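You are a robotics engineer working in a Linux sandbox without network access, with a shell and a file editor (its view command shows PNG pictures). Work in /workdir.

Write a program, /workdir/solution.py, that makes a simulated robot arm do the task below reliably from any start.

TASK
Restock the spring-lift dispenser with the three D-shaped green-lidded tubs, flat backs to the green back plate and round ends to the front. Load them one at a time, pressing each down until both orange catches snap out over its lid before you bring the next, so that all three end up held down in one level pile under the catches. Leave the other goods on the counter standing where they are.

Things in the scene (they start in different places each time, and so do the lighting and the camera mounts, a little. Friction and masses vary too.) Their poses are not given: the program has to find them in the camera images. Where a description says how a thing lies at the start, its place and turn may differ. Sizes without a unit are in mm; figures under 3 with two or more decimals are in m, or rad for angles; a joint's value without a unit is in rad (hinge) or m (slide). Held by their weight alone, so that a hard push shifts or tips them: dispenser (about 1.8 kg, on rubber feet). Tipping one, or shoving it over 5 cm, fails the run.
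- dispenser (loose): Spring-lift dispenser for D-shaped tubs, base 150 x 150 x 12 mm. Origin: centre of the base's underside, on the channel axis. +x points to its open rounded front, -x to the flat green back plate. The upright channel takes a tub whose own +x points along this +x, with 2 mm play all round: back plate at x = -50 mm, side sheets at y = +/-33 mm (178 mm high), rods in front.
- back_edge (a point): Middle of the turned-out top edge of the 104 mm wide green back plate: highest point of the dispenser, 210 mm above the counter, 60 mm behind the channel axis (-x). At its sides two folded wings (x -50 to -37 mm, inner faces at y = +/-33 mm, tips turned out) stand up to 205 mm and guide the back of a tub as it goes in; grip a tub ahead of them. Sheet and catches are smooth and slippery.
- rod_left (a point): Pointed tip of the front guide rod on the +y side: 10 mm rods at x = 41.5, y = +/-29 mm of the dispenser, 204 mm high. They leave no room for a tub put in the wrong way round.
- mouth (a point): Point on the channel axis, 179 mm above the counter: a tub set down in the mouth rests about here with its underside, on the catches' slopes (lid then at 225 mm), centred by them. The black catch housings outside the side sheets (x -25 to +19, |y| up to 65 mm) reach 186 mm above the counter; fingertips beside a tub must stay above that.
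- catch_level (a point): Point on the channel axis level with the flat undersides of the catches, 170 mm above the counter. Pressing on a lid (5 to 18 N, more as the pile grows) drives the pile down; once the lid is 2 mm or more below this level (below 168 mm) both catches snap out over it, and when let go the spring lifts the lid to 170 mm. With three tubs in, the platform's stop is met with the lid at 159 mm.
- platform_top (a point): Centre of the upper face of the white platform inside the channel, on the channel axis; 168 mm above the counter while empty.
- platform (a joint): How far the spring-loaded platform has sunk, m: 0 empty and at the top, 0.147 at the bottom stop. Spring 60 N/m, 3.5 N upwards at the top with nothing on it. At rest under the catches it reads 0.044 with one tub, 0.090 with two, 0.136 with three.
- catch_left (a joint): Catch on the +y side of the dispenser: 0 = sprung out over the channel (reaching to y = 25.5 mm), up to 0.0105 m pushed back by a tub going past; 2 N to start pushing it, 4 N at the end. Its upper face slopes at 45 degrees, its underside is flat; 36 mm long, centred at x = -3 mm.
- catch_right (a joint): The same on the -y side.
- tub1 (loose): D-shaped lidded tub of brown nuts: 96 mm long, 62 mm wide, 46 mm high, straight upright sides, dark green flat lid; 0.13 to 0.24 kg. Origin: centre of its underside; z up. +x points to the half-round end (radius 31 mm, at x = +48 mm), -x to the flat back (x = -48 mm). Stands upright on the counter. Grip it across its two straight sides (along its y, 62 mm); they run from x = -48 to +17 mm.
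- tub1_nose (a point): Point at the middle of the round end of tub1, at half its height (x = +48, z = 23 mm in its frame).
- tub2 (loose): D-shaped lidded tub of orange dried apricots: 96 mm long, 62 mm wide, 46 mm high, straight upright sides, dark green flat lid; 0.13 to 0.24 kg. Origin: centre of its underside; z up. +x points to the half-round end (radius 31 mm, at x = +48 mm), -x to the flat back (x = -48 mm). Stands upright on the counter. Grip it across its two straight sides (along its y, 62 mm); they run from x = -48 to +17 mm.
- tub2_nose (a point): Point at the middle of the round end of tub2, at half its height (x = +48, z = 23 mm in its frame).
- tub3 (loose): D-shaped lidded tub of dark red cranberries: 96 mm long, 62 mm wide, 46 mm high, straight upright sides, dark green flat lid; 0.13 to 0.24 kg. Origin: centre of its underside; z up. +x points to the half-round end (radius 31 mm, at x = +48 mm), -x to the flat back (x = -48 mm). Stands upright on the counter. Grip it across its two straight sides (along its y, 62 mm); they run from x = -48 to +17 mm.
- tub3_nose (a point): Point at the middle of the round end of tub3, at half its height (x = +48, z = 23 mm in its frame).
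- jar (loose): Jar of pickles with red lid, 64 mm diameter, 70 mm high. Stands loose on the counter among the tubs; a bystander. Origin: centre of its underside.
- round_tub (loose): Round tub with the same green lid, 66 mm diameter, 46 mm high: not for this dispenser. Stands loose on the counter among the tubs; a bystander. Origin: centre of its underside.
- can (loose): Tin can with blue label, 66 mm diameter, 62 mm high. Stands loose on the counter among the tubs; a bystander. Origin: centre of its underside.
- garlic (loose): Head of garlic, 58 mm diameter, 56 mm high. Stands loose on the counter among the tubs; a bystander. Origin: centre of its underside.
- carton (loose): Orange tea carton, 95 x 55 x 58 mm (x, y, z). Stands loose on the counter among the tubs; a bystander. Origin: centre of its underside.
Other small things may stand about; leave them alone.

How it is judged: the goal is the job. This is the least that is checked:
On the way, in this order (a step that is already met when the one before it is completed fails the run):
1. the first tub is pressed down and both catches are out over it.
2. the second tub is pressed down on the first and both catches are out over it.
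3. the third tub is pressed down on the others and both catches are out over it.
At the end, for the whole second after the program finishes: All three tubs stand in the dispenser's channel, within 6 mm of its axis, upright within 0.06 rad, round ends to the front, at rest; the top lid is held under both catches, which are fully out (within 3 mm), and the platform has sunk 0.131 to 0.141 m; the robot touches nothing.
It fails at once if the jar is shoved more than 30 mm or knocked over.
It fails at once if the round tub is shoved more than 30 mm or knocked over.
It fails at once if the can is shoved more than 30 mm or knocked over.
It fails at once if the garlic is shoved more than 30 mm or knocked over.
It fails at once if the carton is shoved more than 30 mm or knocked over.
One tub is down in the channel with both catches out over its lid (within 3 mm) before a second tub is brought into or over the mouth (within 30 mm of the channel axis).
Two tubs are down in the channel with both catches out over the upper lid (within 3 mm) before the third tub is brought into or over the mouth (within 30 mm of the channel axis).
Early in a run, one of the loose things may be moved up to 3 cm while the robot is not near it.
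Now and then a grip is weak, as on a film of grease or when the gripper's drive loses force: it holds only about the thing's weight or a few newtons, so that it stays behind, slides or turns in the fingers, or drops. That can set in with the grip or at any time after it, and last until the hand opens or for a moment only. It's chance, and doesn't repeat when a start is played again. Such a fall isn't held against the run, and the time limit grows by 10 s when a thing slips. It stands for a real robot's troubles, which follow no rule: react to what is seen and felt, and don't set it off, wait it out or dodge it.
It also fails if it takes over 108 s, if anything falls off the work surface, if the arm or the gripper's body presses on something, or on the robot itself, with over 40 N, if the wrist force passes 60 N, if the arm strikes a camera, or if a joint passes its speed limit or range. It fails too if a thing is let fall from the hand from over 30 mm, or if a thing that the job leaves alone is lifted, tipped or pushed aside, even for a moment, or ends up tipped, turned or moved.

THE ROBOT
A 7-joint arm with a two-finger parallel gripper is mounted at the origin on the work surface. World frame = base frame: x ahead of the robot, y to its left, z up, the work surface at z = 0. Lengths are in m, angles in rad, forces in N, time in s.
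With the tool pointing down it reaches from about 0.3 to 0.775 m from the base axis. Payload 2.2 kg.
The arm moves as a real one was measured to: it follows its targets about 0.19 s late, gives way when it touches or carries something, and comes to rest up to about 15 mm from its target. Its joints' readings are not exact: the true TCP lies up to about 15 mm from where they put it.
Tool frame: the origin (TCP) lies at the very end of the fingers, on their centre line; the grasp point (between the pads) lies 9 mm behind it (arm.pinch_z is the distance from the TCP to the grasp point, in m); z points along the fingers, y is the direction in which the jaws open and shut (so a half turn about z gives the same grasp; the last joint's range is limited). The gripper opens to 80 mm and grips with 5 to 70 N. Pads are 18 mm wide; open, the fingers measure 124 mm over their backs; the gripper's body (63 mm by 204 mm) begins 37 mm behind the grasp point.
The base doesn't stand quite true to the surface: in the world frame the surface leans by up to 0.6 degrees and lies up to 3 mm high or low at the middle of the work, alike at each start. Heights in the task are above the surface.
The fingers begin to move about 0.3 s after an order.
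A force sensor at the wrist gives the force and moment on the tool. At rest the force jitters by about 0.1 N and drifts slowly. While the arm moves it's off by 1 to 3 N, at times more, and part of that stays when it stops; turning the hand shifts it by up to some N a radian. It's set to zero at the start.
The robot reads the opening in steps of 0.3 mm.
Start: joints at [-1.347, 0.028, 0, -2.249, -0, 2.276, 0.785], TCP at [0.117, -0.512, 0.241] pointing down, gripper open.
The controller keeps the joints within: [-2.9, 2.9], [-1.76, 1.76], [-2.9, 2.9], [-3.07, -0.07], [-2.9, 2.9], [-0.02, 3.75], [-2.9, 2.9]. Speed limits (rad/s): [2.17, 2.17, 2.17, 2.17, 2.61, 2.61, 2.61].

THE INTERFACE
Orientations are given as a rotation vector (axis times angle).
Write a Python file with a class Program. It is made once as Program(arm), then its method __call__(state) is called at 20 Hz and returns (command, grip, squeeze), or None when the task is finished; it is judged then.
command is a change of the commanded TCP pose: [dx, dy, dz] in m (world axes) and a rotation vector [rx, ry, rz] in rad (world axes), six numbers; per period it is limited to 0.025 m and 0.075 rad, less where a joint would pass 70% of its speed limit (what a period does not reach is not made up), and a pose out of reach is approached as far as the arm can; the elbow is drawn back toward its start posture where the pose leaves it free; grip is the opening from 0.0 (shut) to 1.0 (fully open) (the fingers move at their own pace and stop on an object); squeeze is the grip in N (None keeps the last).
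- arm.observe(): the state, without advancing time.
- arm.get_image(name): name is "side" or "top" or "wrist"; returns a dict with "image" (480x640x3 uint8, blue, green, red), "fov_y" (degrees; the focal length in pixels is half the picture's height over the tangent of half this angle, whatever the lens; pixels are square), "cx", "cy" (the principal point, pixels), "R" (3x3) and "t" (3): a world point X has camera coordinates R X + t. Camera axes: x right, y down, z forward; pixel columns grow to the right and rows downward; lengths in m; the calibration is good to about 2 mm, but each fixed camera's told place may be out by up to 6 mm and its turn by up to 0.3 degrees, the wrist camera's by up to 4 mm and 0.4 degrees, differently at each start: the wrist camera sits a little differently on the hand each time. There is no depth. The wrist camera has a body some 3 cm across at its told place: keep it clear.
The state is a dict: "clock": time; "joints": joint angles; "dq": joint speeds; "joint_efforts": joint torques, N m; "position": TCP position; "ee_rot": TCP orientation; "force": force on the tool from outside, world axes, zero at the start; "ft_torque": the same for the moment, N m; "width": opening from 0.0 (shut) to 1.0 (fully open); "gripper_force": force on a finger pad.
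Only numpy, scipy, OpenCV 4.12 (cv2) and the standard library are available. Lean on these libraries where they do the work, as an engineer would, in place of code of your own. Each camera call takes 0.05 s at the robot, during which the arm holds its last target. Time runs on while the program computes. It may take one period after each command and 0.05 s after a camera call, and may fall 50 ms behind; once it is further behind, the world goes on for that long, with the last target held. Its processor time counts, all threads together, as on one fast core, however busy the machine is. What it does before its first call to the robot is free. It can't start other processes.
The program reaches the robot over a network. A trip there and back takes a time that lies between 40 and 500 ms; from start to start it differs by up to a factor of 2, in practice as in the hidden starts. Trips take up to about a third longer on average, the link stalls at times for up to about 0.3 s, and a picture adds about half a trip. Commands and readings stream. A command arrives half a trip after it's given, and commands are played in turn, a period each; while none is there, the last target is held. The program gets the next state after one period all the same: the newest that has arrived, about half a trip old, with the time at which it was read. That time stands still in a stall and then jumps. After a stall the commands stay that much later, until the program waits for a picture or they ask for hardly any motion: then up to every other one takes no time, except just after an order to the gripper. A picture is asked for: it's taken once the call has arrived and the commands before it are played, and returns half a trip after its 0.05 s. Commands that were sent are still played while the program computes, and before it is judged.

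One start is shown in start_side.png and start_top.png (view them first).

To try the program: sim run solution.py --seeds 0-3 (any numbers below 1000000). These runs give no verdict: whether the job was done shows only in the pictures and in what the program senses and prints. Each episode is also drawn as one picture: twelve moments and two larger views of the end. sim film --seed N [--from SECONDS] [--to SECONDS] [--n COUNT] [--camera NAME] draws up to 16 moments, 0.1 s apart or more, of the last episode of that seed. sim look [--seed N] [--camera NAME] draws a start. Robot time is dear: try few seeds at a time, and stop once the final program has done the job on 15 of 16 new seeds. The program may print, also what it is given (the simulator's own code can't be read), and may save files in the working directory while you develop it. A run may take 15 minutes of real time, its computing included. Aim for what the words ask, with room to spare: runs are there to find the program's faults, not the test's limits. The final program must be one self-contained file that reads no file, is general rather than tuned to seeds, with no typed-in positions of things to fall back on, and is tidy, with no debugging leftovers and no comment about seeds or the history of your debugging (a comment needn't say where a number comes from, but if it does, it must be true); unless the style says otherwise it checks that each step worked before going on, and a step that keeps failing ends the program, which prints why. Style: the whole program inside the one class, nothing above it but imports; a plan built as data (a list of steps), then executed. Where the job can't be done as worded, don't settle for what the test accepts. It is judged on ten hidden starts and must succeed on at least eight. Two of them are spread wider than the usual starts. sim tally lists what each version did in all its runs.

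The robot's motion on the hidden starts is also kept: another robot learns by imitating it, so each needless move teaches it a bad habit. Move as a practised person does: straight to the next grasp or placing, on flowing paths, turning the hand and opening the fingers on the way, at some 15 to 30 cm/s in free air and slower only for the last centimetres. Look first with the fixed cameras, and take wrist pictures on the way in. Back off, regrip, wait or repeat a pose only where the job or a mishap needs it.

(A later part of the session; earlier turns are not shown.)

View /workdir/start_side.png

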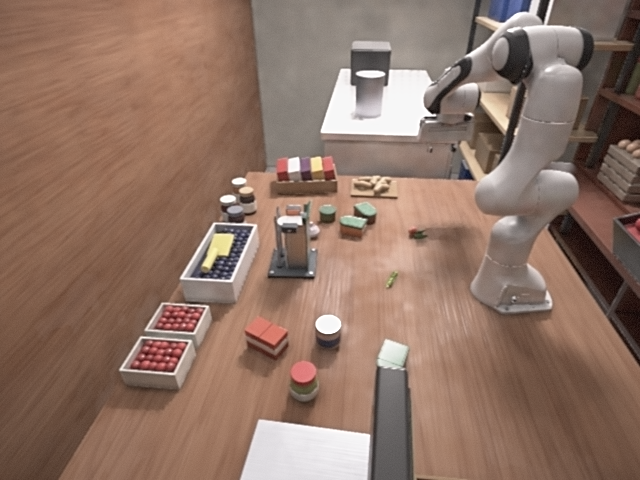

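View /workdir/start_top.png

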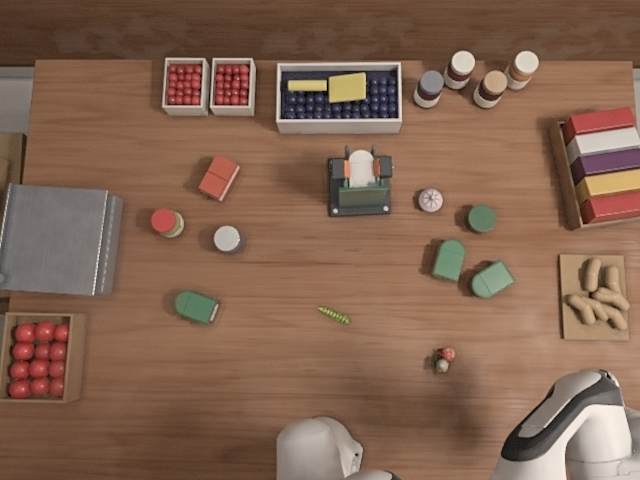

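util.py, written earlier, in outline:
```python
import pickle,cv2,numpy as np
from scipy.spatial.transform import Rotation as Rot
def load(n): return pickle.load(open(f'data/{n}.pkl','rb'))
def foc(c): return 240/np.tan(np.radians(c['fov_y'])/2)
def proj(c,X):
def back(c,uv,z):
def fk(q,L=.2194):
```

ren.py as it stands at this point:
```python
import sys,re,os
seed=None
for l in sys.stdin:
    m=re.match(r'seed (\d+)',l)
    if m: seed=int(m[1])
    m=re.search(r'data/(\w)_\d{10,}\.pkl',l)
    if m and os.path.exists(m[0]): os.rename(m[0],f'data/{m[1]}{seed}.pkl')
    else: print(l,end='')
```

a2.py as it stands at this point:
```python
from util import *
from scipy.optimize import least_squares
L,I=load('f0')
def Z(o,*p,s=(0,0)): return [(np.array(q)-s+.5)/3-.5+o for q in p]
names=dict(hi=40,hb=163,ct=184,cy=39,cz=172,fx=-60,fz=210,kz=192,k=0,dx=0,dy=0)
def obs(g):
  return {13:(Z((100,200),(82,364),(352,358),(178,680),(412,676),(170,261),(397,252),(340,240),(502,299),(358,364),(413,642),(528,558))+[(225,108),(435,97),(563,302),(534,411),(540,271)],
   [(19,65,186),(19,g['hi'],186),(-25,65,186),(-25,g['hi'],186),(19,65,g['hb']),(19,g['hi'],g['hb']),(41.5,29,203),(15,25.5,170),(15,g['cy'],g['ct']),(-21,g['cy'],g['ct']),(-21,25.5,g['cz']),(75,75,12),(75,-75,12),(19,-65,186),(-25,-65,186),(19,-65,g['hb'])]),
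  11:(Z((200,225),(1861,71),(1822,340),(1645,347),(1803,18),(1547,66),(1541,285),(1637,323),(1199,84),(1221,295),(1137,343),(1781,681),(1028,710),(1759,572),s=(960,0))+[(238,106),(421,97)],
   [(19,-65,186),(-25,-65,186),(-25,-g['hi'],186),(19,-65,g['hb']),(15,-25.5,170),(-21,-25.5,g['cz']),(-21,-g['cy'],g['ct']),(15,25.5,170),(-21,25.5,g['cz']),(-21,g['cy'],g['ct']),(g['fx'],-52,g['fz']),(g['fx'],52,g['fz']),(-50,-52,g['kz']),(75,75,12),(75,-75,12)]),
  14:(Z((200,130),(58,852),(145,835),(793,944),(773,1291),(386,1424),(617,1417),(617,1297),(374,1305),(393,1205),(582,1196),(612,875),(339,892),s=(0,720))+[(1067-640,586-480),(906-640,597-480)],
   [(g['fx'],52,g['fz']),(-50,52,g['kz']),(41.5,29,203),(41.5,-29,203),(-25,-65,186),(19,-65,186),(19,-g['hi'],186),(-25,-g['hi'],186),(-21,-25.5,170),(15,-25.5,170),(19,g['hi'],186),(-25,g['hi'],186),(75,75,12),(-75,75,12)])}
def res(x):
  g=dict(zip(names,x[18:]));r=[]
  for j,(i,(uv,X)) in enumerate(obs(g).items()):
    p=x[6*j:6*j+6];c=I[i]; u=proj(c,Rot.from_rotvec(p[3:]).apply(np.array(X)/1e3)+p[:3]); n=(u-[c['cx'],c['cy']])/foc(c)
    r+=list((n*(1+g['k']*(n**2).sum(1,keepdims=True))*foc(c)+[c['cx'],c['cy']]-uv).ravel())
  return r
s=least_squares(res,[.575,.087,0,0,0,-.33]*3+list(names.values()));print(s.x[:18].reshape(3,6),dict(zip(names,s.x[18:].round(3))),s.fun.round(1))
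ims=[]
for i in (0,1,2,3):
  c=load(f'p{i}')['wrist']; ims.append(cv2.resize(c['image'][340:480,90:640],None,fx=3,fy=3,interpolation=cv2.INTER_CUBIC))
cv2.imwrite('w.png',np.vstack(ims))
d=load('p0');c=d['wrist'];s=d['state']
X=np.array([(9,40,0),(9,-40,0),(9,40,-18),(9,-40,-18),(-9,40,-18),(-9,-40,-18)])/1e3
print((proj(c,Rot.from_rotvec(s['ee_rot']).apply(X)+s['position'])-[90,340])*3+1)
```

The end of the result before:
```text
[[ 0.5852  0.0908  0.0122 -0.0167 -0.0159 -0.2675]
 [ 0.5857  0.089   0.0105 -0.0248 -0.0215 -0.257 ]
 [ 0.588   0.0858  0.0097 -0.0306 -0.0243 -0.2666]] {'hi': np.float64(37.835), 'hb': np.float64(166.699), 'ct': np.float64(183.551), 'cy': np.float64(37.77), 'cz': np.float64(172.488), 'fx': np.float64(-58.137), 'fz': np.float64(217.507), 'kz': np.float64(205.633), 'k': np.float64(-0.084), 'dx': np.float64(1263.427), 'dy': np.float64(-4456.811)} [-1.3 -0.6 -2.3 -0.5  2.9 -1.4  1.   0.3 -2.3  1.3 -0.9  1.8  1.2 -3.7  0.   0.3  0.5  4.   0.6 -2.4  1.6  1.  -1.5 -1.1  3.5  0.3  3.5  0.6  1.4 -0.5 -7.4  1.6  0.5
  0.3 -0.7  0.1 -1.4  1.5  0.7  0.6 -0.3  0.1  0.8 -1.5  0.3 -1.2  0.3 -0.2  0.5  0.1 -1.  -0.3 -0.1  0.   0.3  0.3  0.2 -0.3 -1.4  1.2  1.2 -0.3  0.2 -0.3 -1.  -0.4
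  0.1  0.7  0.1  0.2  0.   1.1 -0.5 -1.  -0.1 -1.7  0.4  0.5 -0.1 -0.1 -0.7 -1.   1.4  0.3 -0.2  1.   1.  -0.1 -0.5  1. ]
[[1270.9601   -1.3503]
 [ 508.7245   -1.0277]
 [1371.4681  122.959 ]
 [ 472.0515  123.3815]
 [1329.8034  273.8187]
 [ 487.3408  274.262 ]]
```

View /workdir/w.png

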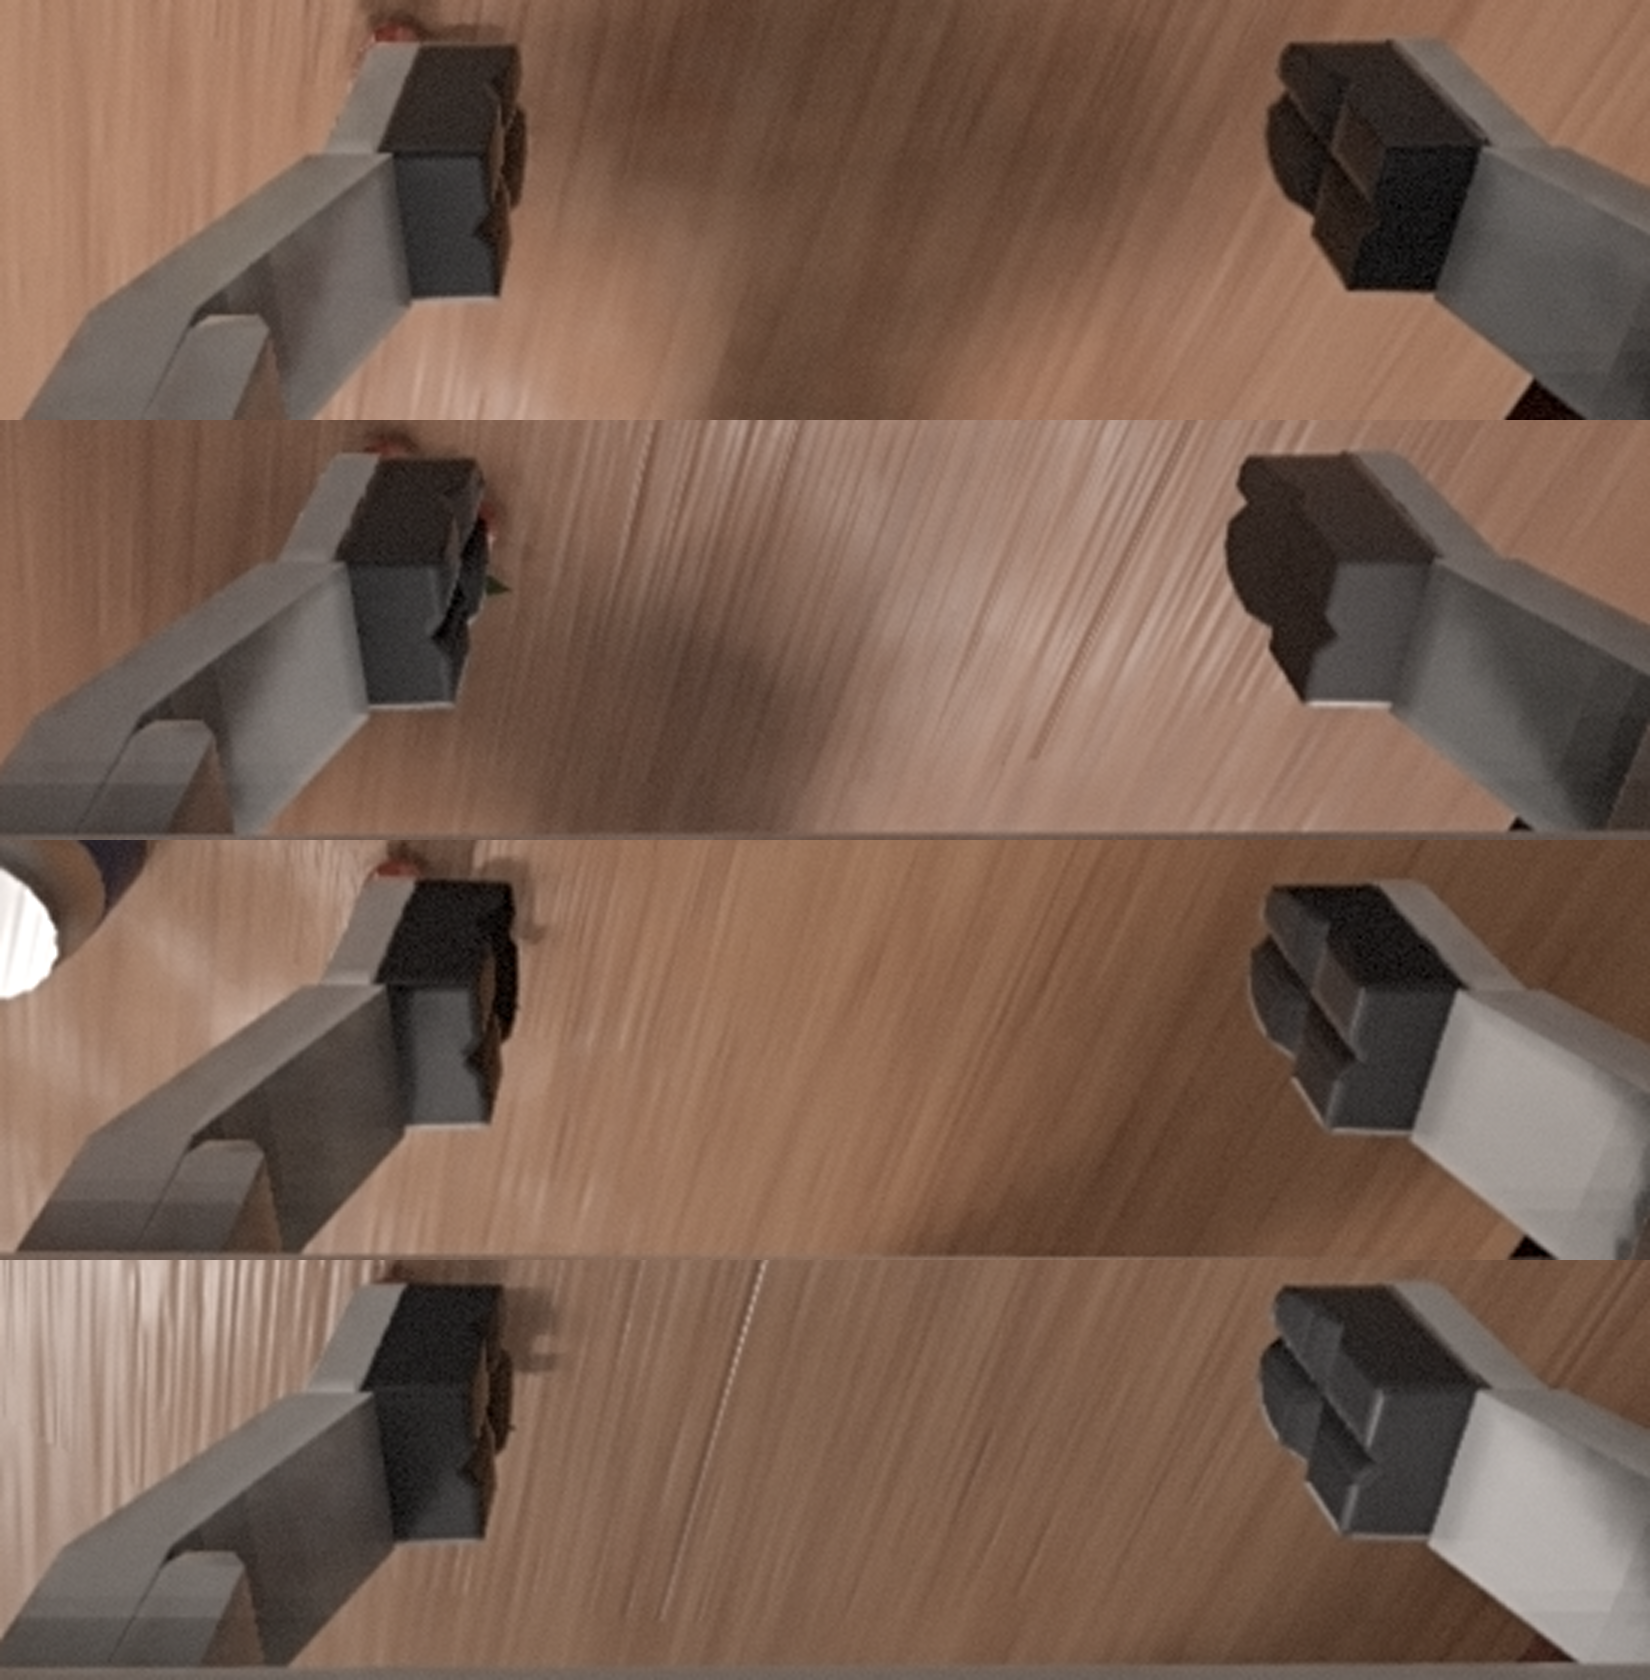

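```bash
cd /workdir; python3 -c "
from util import *
L,I=load('f0')
print(back(I[5],[(307,381),(450,381),(307,245),(476,246)],.052))
"
python3 - <<'E'
s=open('/workdir/probe2.py').read()
s=s[:s.index('    def run')]+'''    def fix(s,p,y):
        yield from s.go(p,y,1.2,.7)
        for i in range(2): yield from s.go(s.p+p-s.st['position'],y,.2,.5)
    def run(s):
        s.pic('top'); s.pic()
        yield from s.go([.66,-.3,.3],0,3); s.pic()
        yield from s.go([.66,-.3,.3],-.8,1.2); s.pic()
        yield from s.go([.66,-.3,.3],-1.57,1.2); s.pic()
        yield from s.go([.66,-.3,.3],1.57,4); s.pic()
        yield from s.go([.66,-.3,.3],2.4,1.2); s.pic()
        yield from s.go([.6,-.3,.3],3.0,1.2); s.pic()
'''
open('/workdir/probe3.py','w').write(s.replace('data/f_','data/g_'))
E
sim run probe3.py --seeds 0 | python3 ren.py | head -2
python3 -c "
from util import *
L,I=load('g0')
cv2.imwrite(f'w.png',np.vstack([np.hstack([I[2+r*3+c]['image'] for c in range(3)]) for r in range(2)]))"
```

View /workdir/w.png

```text
[[ 0.4626 -0.3053  0.052 ]
 [ 0.4033 -0.3241  0.052 ]
 [ 0.4812 -0.3659  0.052 ]
 [ 0.4217 -0.3848  0.052 ]]
seed 0: ran (21.84 s)
  peaks (forces smoothed over 0.04 s; joint_speed as a share of its limit): {'wrist_N': 0.6, 'joint_speed': 0.44}
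```

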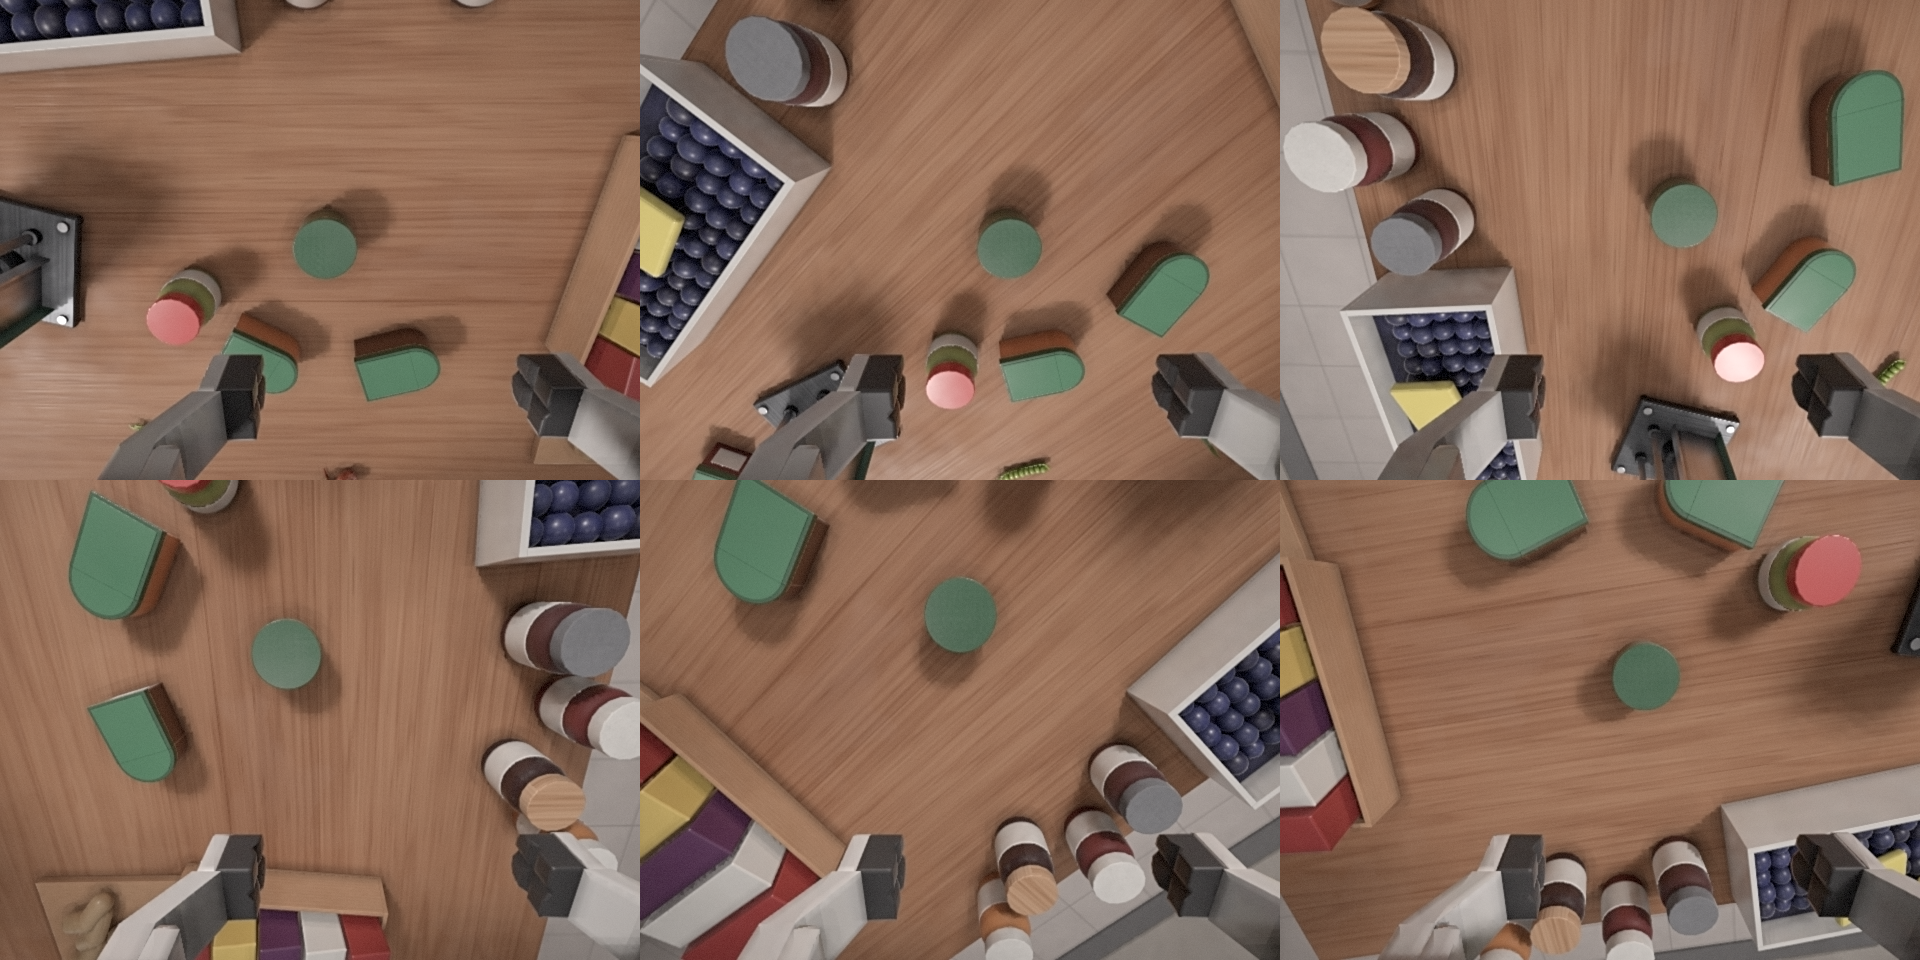

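```bash
cd /workdir; cat > a3.py <<'E'
from util import *
from scipy.ndimage import map_coordinates as mc
from scipy.optimize import least_squares
L,I=load('g0')
def line(c,segs):
    im=cv2.GaussianBlur(c['image'].astype(np.float32),(0,0),.7);P=[]
    for a,b in segs:
        a=np.array(a,float);b=np.array(b,float);l=np.linalg.norm(b-a);d=(b-a)/l;n=np.array([-d[1],d[0]]);s=np.arange(-5,5.01,.1)
        for u in np.arange(0,l,2):
            p=a+d*u+s[:,None]*n; v=mc(im[...,2]-im[...,0],p.T[::-1],order=1,mode='nearest'); m=(v[:15].mean()+v[-15:].mean())/2
            if abs(v[:15].mean()-m)>8: P.append(p[np.argmin(abs(v-m))])
    x=(np.array(P)-[c['cx'],c['cy']])/foc(c)
    f=lambda p:((x*(1-p[2]*(x**2).sum(1,keepdims=True)))@[np.cos(p[0]),np.sin(p[0])]-p[1])*foc(c)
    s=least_squares(f,[np.arctan2(n[1],n[0]),x[0]@n,0],loss='soft_l1',f_scale=.3); print(len(x),s.x[2].round(4),np.median(abs(s.fun)).round(2))
line(I[4],[((5,3),(38,108)),((68,198),(88,268)),((102,312),(104,320))][:2]+[((118,372),(136,430))])
line(I[5],[((632,92),(626,118)),((602,198),(600,201)),((578,275),(570,300)),((520,445),(511,475))])
for i,(a,b) in {0:((15,68),(612,66)),2:((18,64),(602,70)),9:((22,80),(602,67))}.items():
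    c=load(f'p{i}')['top'];a=np.array(a);b=np.array(b);g=lambda u:a+(b-a)*u
    line(c,[(g(0),g(.2)),(g(.385),g(.40)),(g(.64),g(.68)),(g(.88),g(1))])
def rect(c,k):
    xs,ys=np.meshgrid(np.arange(.4,.8,.001),np.arange(-.55,-.05,.001),indexing='ij')
    u=proj(c,np.dstack([xs,ys,0*xs+.008]));n=(u-[c['cx'],c['cy']])/foc(c);u=(n*(1+k*(n**2).sum(2,keepdims=True))*foc(c)+[c['cx'],c['cy']]).astype(np.float32)
    im=cv2.remap(c['image'],u,None,1).astype(np.float32);r=(im[...,2]-im[...,1])/(im[...,2]+im[...,1]+1)
    m=cv2.erode(((r>.1)&(r<.2)&(im[...,2]>80)).astype(np.uint8),np.ones((25,25)));g=np.log(im.sum(2)+10)
    return ((cv2.GaussianBlur(g,(0,0),.8)-cv2.GaussianBlur(g,(0,0),4))*m).astype(np.float32),m
for a,b in [(2,3),(3,4),(5,6),(6,7),(2,4)]:
  out=[];H=None
  for k in np.arange(-.08,.041,.02):
    A,ma=rect(I[a],k);B,mb=rect(I[b],k)
    if H is None:
      r=cv2.matchTemplate(np.pad(B,20),A,cv2.TM_CCORR);H=np.eye(3,dtype=np.float32);H[:2,2]=np.array(cv2.minMaxLoc(r)[3])-20
    try: cc,H=cv2.findTransformECC(A,B,H,cv2.MOTION_HOMOGRAPHY,(3,80,1e-6),ma&mb,1)
    except: cc=0
    out.append(cc)
  print(a,b,np.array(out))
E
python3 a3.py
```

```text
14 0.7941 0.03
1 0.0 0.0
113 0.0002 0.04
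76 -0.008 0.06
111 -0.0003 0.01
2 3 [0.8757 0.8855 0.893  0.8977 0.8976 0.8961 0.8915]
3 4 [0.8623 0.8845 0.896  0.9022 0.9018 0.8978 0.8987]
5 6 [0.8824 0.9006 0.9116 0.919  0.9199 0.9176 0.9145]
6 7 [0.8922 0.9001 0.9103 0.9146 0.9172 0.9192 0.9166]
2 4 [0.8118 0.8525 0.8815 0.898  0.9002 0.8946 0.8867]
```

```bash
cd /workdir; sed -i "s/g\['k'\]\*/0*/; s/list(names.values()))/list(names.values()),loss='cauchy',x_scale='jac')/; s/,k=0,dx=0,dy=0/,hy=65,hf=19,hk=-25,ht=186/; s/(19,\(-\?\)65/(19,\1g['hy']/g; s/(-25,\(-\?\)65/(-25,\1g['hy']/g; s/(19,/(g['hf'],/g; s/(-25,/(g['hk'],/g; s/,186)/,g['ht'])/g" a2.py; python3 a2.py
```

```text
[[ 0.5838  0.0932  0.0071 -0.0114 -0.0216 -0.2654]
 [ 0.5844  0.091   0.0075 -0.0143 -0.0202 -0.2669]
 [ 0.5879  0.0835  0.0075 -0.0379 -0.026  -0.2643]] {'hi': np.float64(38.274), 'hb': np.float64(164.705), 'ct': np.float64(184.658), 'cy': np.float64(37.685), 'cz': np.float64(173.064), 'fx': np.float64(-59.463), 'fz': np.float64(213.968), 'kz': np.float64(204.245), 'hy': np.float64(65.49), 'hf': np.float64(19.078), 'hk': np.float64(-25.124), 'ht': np.float64(185.146)} [ -0.7   0.2  -1.2  -1.7   0.6   0.1  -0.2  -1.8  -0.2   0.5   0.1   0.1   4.7  -0.6  -0.    0.7   1.4   6.4  -0.2  -0.3   0.7   0.7  -4.4  -0.3   0.7   0.2  -2.3   0.2
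   0.2   0.  -15.3  -0.2   0.8   0.1  -0.3   0.   -1.6   0.2  -0.7  -0.2  -0.9   0.5   0.1  -1.2  -0.    0.    1.8  -0.6   0.8  -0.1  -0.7   0.4  -0.2   0.1   0.1   0.1
   0.8  -0.2  -3.1   0.1   0.9   0.1   0.1  -0.9   0.2  -0.1  -0.5   0.6   0.6   0.6   0.1   1.4  -0.1  -0.3  -0.4  -1.7   0.4   0.3   0.   -0.1  -1.   -0.9   0.3  -0.3
  -0.4   0.8   2.4  -0.5  -0.3   2. ]
[[1270.9601   -1.3503]
 [ 508.7245   -1.0277]
 [1371.4681  122.959 ]
 [ 472.0515  123.3815]
 [1329.8034  273.8187]
 [ 487.3408  274.262 ]]
```

```bash
cd /workdir; cat > vis.py <<'E'
import cv2
import numpy as np
from scipy.optimize import least_squares
from scipy.spatial.transform import Rotation

class V:
    WOOD, GREY, GREEN, ORANGE, SHINY = 0.15, 0.0, -0.17, 0.24, np.nan
    # ------------------------------------------------------------ geometry

    @staticmethod
    def frame(position=(0, 0, 0), rotvec=(0, 0, 0)):
        pose = np.eye(4)
        pose[:3, :3] = cv2.Rodrigues(np.array(rotvec, float))[0]
        pose[:3, 3] = position
        return pose

    @staticmethod
    def apply(pose, points):
        return np.asarray(points) @ pose[:3, :3].T + pose[:3, 3]

    @staticmethod
    def heading(pose):
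        return np.arctan2(pose[1, 0], pose[0, 0])

    @staticmethod
    def wrap(angle, about=0.0):
        return (angle - about + np.pi) % (2 * np.pi) - np.pi + about

    @staticmethod
    def box(xs, ys, zs):
        """Corners, in m, of a box given in mm."""
        return np.array([(x, y, z) for x in xs for y in ys for z in zs]) / 1000

    @staticmethod
    def d_prism(zs):
        """Corners, in m, of a slice of a tub between two heights given in mm."""
        arc = [(17 + 31 * np.sin(a), 31 * np.cos(a)) for a in np.linspace(0, np.pi, 17)]
        return np.array([(x, y, z) for x, y in arc + [(-48, -31), (-48, 31)] for z in zs]) / 1000

    # -------------------------------------------------------------- vision

    def develop(self, shot):
        """A picture, its redness (green < grey < wood < orange) and its camera."""
        image = cv2.GaussianBlur(shot["image"].astype(np.float32), (0, 0), 0.7)
        green, red = image[..., 1], image[..., 2]
        to_camera = np.eye(4)
        to_camera[:3] = np.c_[shot["R"], shot["t"]]
        return SimpleNamespace(
            image=image, redness=(red - green) / (red + green + 10), to_camera=to_camera,
            focal=len(image) / 2 / np.tan(np.radians(shot["fov_y"]) / 2),
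            centre=np.array([shot["cx"], shot["cy"]]), clear=np.ones(red.shape, np.uint8))

    def project(self, view, pose, points):
        seen = self.apply(view.to_camera @ pose, points)
        return seen[..., :2] / np.maximum(seen[..., 2:], 0.01) * view.focal + view.centre

    def on_plane(self, view, pixels, height):
        """World points at the given height that are seen at these pixels."""
        camera = np.linalg.inv(view.to_camera)
        rays = np.c_[(pixels - view.centre) / view.focal, np.ones(len(pixels))] @ camera[:3, :3].T
        return camera[:3, 3] + rays * (height - camera[2, 3]) / rays[:, 2:]

    @staticmethod
    def sample(image, pixels):
        grid = np.float32(pixels).reshape(-1, *pixels.shape[-2:])
        values = cv2.remap(image, grid, None, cv2.INTER_LINEAR)
        return values.reshape(pixels.shape[:-1] + image.shape[2:])

    def hide(self, view, pose, solids):
        """Mark the part of a picture that these solids cover as unusable."""
        for corners, _ in solids:
            hull = cv2.convexHull(np.int32(self.project(view, pose, corners)))
            cv2.fillConvexPoly(view.clear, hull, 0)
            cv2.polylines(view.clear, [hull], True, 0, 12)

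    def outline(self, view, pose, solids):
        """Points on the model's visible colour edges, their normals in the picture, and
        the sign of the step in redness along each. Later solids cover earlier ones."""
        labels = np.zeros_like(view.clear)
        points, normals, owners = [], [], []
        for label, (corners, _) in enumerate(solids, 1):
            pixels = self.project(view, pose, corners)
            hull = cv2.convexHull(np.float32(pixels), returnPoints=False).ravel()
            cv2.fillConvexPoly(labels, np.int32(pixels[hull].round()), label)
            for a, b in zip(hull, np.roll(hull, -1)):
                du, dv = pixels[b] - pixels[a]
                length = np.hypot(du, dv)
                count = int(length / 5 + 0.7)
                for k in range(count):
                    points.append(corners[a] + (corners[b] - corners[a]) * (k + 0.5) / count)
                    normals.append((dv / length, -du / length))
                    owners.append(label)
        points, normals = np.array(points), np.array(normals)
        pixels = self.project(view, pose, points)
        inner, outer = (self.sample(labels, (pixels + side * normals).round()) for side in (-2, 2.5))
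        colours = np.array([self.WOOD] + [colour for _, colour in solids])
        step = colours[outer] - colours[inner]
        keep = (inner == owners) & (outer < inner) & (np.abs(step) > 0.1)
        return points[keep], normals[keep], np.sign(step[keep])

    def search(self, view, pose, solids, reach, pitch, turns):
        """Grid search over shifts in the model's own xy plane and turns about its z axis."""
        steps = np.arange(-reach, reach + pitch / 2, pitch)
        shifts = np.array([(x, y, 0) for x in steps for y in steps])
        best_score, best = -np.inf, pose
        for turn in turns:
            turned = pose @ self.frame(rotvec=(0, 0, turn))
            points, normals, signs = self.outline(view, turned, solids)
            if len(points) < 10:
                continue
            depth = self.apply(view.to_camera @ turned, points)[:, 2:]
            across = normals * np.maximum(2, 0.7 * pitch * view.focal / depth)
            pixels = self.project(view, turned, points + shifts[:, None])
            step = self.sample(view.redness, pixels + across) - self.sample(view.redness, pixels - across)
            usable = self.sample(view.clear, pixels + across) & self.sample(view.clear, pixels - across)
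            scores = (np.clip(step * signs, -0.05, 0.2) * usable).mean(axis=1)
            if scores.max() > best_score:
                best_score, best = scores.max(), turned @ self.frame(shifts[scores.argmax()])
        return best

    def match_edges(self, view, pose, solids, reach):
        """For each outline point, the edge of the right colours within `reach` pixels."""
        points, normals, signs = self.outline(view, pose, solids)
        if len(points) < 10:
            return None
        pixels = self.project(view, pose, points)
        offsets = np.arange(-reach - 2, reach + 2.1, 0.25)
        lines = pixels[:, None] + offsets[:, None] * normals[:, None]
        colour, redness = self.sample(view.image, lines), self.sample(view.redness, lines)
        contrast = np.linalg.norm(colour[:, 11:-5] - colour[:, 5:-11], axis=2)
        step = (redness[:, 16:] - redness[:, :-16]) * signs[:, None]
        strength = contrast * np.clip((step - 0.02) / 0.08, 0, 1)
        usable = self.sample(view.clear, lines).all(axis=1)
        found = usable & (strength.max(axis=1) > 4)
        if found.sum() < 10:
            return None
        edges = pixels + offsets[8 + strength.argmax(axis=1), None] * normals
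        return points[found], normals[found], edges[found], usable.sum()

    def fit(self, view, pose, solids, spread, reaches=(8, 4, 3)):
        """Refine a pose on the picture's edges. `spread` is the doubt about its six
        coordinates. Returns the pose and the share of the outline that agrees with it."""
        change, support = np.zeros(6), 0.0

        def changed(x):
            return pose @ self.frame(*np.split(x * spread, 2))

        def misses(x, points, normals, edges):
            return ((self.project(view, changed(x), points) - edges) * normals).sum(axis=1)

        def residuals(x, scale, *pairs):
            miss = misses(x, *pairs)
            return np.r_[0.5 * scale * np.sign(miss) * np.sqrt(np.log1p((miss / scale) ** 2)), x]

        for reach in reaches:
            matched = self.match_edges(view, changed(change), solids, reach)
            if matched is None:
                return pose, 0.0
            *pairs, total = matched
            change = least_squares(residuals, change, args=(reach / 3, *pairs), ftol=1e-4, max_nfev=15).x
            support = (np.abs(misses(change, *pairs)) < 1.5).sum() / total
        return changed(change), support
E
sed -i '1i from types import SimpleNamespace' vis.py
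cat >> util.py <<'E'
def overlay(v,c,view,items,z=2):
    im=cv2.resize(c['image'],None,fx=z,fy=z,interpolation=cv2.INTER_CUBIC)
    for pose,sol in items:
        P,N,S=v.outline(view,pose,sol)
        for p,s in zip(v.project(view,pose,P),S): cv2.circle(im,tuple(np.int32(((p+.5)*z-.5).round()).tolist()),1,(0,255,255) if s>0 else (255,0,0),-1)
    return im
def grid(ims,n,f='w.png'):
    ims=list(ims)
    while len(ims)%n: ims.append(ims[0]*0)
    cv2.imwrite(f,np.vstack([np.hstack(ims[i:i+n]) for i in range(0,len(ims),n)]))
E
cat > a4.py <<'E'
from util import *
from vis import *
import time
v=V();b=v.box
G=dict(hi=38,hb=165,ct=184.5,cy=37.5,cz=173,fx=-59.5,fz=213,kz=203,hy=65,th=2.5)
def disp(g):
    S=[(b((-75,75),(-75,75),(1,12)),0),(b((-53,-50),(-52,52),(12,168)),v.GREEN),(b((-50,20),(-36,36),(12,168)),np.nan),(v.d_prism((164,168)),0),
       (b((-53,-50),(-52,52),(168,g['kz'])),v.GREEN)]
    for s in(1,-1):
        S+=[(b((-25,19),(s*g['hi'],s*g['hy']),(g['hb'],186)),0),
            (np.r_[b((-21,15),(s*25.5,),(170,g['cz'])),b((-21,15),(s*g['cy'],),(g['ct'],)),b((-21,15),(s*33,),(170,))],v.ORANGE),
            (b((-25,19),(s*g['hi'],s*g['hy']),(185.5,186)),0),
            (b((37,46),(s*24,s*34),(12,204)),np.nan),(b((-50,-37),(s*33,s*42),(178,205)),np.nan)]
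    S+=[(np.r_[b((-53,-50),(-52,52),(g['kz'],)),b((g['fx'],),(-52,52),(g['fz'],)),b((g['fx']-g['th'],),(-52,52),(g['fz']-2,))],v.GREEN)]
    return S
def bundle(model,G,views,poses,spread,gs=3):
  G=dict(G)
  for it in range(6):
    rows=[];rhs=[];n=len(G);m=len(views)
    for j,(vw,p) in enumerate(zip(views,poses)):
        S=model(G);P,N,E,tot=v.match_edges(vw,p,S,4 if it<3 else 2.5)
        C=np.vstack([s[0] for s in S]);own=np.concatenate([[k]*len(s[0]) for k,s in enumerate(S)])
        ia,ib=np.nonzero(np.triu(own[:,None]==own,1));d=C[ib]-C[ia]
        u=np.clip(((P[:,None]-C[ia])*d).sum(2)/((d*d).sum(1)+1e-15),0,1);e=np.linalg.norm(C[ia]+u[...,None]*d-P[:,None],axis=2).argmin(1);u=u[np.arange(len(P)),e][:,None]
        f=lambda C,p:((v.project(vw,p,C[ia[e]]*(1-u)+C[ib[e]]*u)-E)*N).sum(1)
        r=f(C,p);J=np.zeros((len(r),n+6*m))
        for k,key in enumerate(G): J[:,k]=(f(np.vstack([s[0] for s in model({**G,key:G[key]+.01})]),p)-r)/.01
        for k in range(6): x=np.eye(6)[k]*1e-6;J[:,n+6*j+k]=(f(C,p@v.frame(x[:3],x[3:]))-r)/1e-6
        w=1/np.sqrt(1+(r/.8)**2);rows.append(J*w[:,None]);rhs.append(-r*w)
    rows.append(np.diag(1/np.r_[[gs]*n,list(spread)*m]));rhs.append(np.zeros(n+6*m))
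    x=np.linalg.lstsq(np.vstack(rows),np.concatenate(rhs),rcond=None)[0]
    G={k:float(G[k]+x[i]) for i,k in enumerate(G)};poses=[p@v.frame(y[:3],y[3:]) for p,y in zip(poses,x[n:].reshape(-1,6))]
  print({k:round(x,1) for k,x in G.items()},np.concatenate(rhs).std());return G,poses
show=lambda p:np.r_[p[:3,3]*1e3,Rot.from_matrix(p[:3,:3]).as_euler('xyz',degrees=True)].round(1)
if __name__=='__main__':
  L,I=load('f0');views=[v.develop(c) for c in I[6:]];poses=[]
  sp=np.array([.02,.02,.01,.03,.03,.1])
  for vw in views:
    vw.clear[345:,90:275]=0;vw.clear[345:,500:]=0
    if vw is views[6] or vw is views[7]: vw.clear[345:,290:]=0
    t=time.time();p=v.search(vw,v.frame((.575,.087,.003),(0,0,-.3)),disp(G),.04,.005,(-.08,0,.08));t1=time.time()
    p,s=v.fit(vw,p,disp(G),sp,(12,8,4,3));poses.append(p);print(show(p),s,t1-t,time.time()-t1)
  G,poses=bundle(disp,G,views,poses,sp)
  for vw,p in zip(views,poses): print(show(p@v.frame((0,0,.179))),v.fit(vw,p,disp(G),sp)[1])
  grid([overlay(v,I[6+i],views[i],[(poses[i],disp(G))],1.5) for i in (0,1,5,7,8,9)],2)
  lid=[(v.d_prism((39,46)),v.GREEN)]
  for c in I[2:6]:
    vw=v.develop(c);p=v.search(vw,v.frame((.4506,-.3476,0),(0,0,-1.26)),lid,.045,.005,np.arange(-.45,.5,.15));p,s=v.fit(vw,p,lid,np.array([.02,.02,.01,.02,.02,.2]));print(show(p@v.frame((0,0,.046))),s)
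E
python3 a4.py
```

View /workdir/w.png

```text
[582.2  91.6   4.8  -0.5  -0.9 -15.2] 0.5897435897435898 0.03306698799133301 0.03990292549133301
[585.5  91.6   9.2  -0.9  -1.1 -15.2] 0.757201646090535 0.030068635940551758 0.035676002502441406
[586.5  87.1   7.9  -1.4  -1.4 -15.1] 0.6483050847457628 0.024997711181640625 0.03491568565368652
[580.5  87.8   1.3  -1.   -0.4 -15.7] 0.5727699530516432 0.02270650863647461 0.037290334701538086
[584.1  88.2   7.9  -1.4  -1.  -14.9] 0.6402877697841727 0.02559685707092285 0.03617238998413086
[584.   90.7   8.   -1.   -1.4 -15. ] 0.6688524590163935 0.03430747985839844 0.04029393196105957
[584.   91.    7.7  -0.9  -1.  -15. ] 0.6422413793103449 0.032460927963256836 0.03842449188232422
[584.1  92.2   7.7  -0.7  -0.7 -14.3] 0.5060240963855421 0.03553128242492676 0.0469050407409668
[586.3  85.6   5.9  -1.3  -1.  -15.4] 0.7381974248927039 0.026727914810180664 0.032329559326171875
[591.3  87.4   7.4  -1.4  -2.1 -15.1] 0.6421404682274248 0.02639150619506836 0.03401923179626465
{'hi': 38.1, 'hb': 170.0, 'ct': 203.4, 'cy': 49.9, 'cz': 173.6, 'fx': -57.9, 'fz': 215.2, 'kz': 203.5, 'hy': 65.3, 'th': 3.5} 0.4795419419556929
[579.8  94.2 182.9  -0.5  -1.  -15.1] 0.6277372262773723
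[583.   95.1 187.6  -0.9  -2.1 -15.1] 0.7580645161290323
[583.2  92.3 186.5  -1.4  -1.4 -15.2] 0.6968503937007874
[579.4  91.6 179.8  -1.1  -0.6 -15.6] 0.6056338028169014
[581.6  93.1 185.2  -1.3  -1.2 -14.9] 0.6805555555555556
[581.5  94.5 185.9  -1.   -1.1 -15.1] 0.7038216560509554
[581.5  94.5 185.9  -1.1  -1.1 -14.9] 0.698744769874477
[581.4  95.3 186.2  -0.8  -1.1 -14.2] 0.5771428571428572
[584.5  90.4 184.7  -1.4  -1.  -15.4] 0.7339055793991416
[585.8  93.3 185.8  -1.5  -2.3 -15. ] 0.6456953642384106
[ 444.7 -363.1   51.1   -0.2   -0.2  -73.9] 0.9390243902439024
[ 444.7 -363.    50.9   -0.2   -0.4  -73.9] 0.9176470588235294
[ 445.3 -360.3   50.6   -0.2   -1.   -73.3] 0.9051724137931034
[ 446.  -358.5   51.6    0.3   -2.   -73.1] 0.9219858156028369
```

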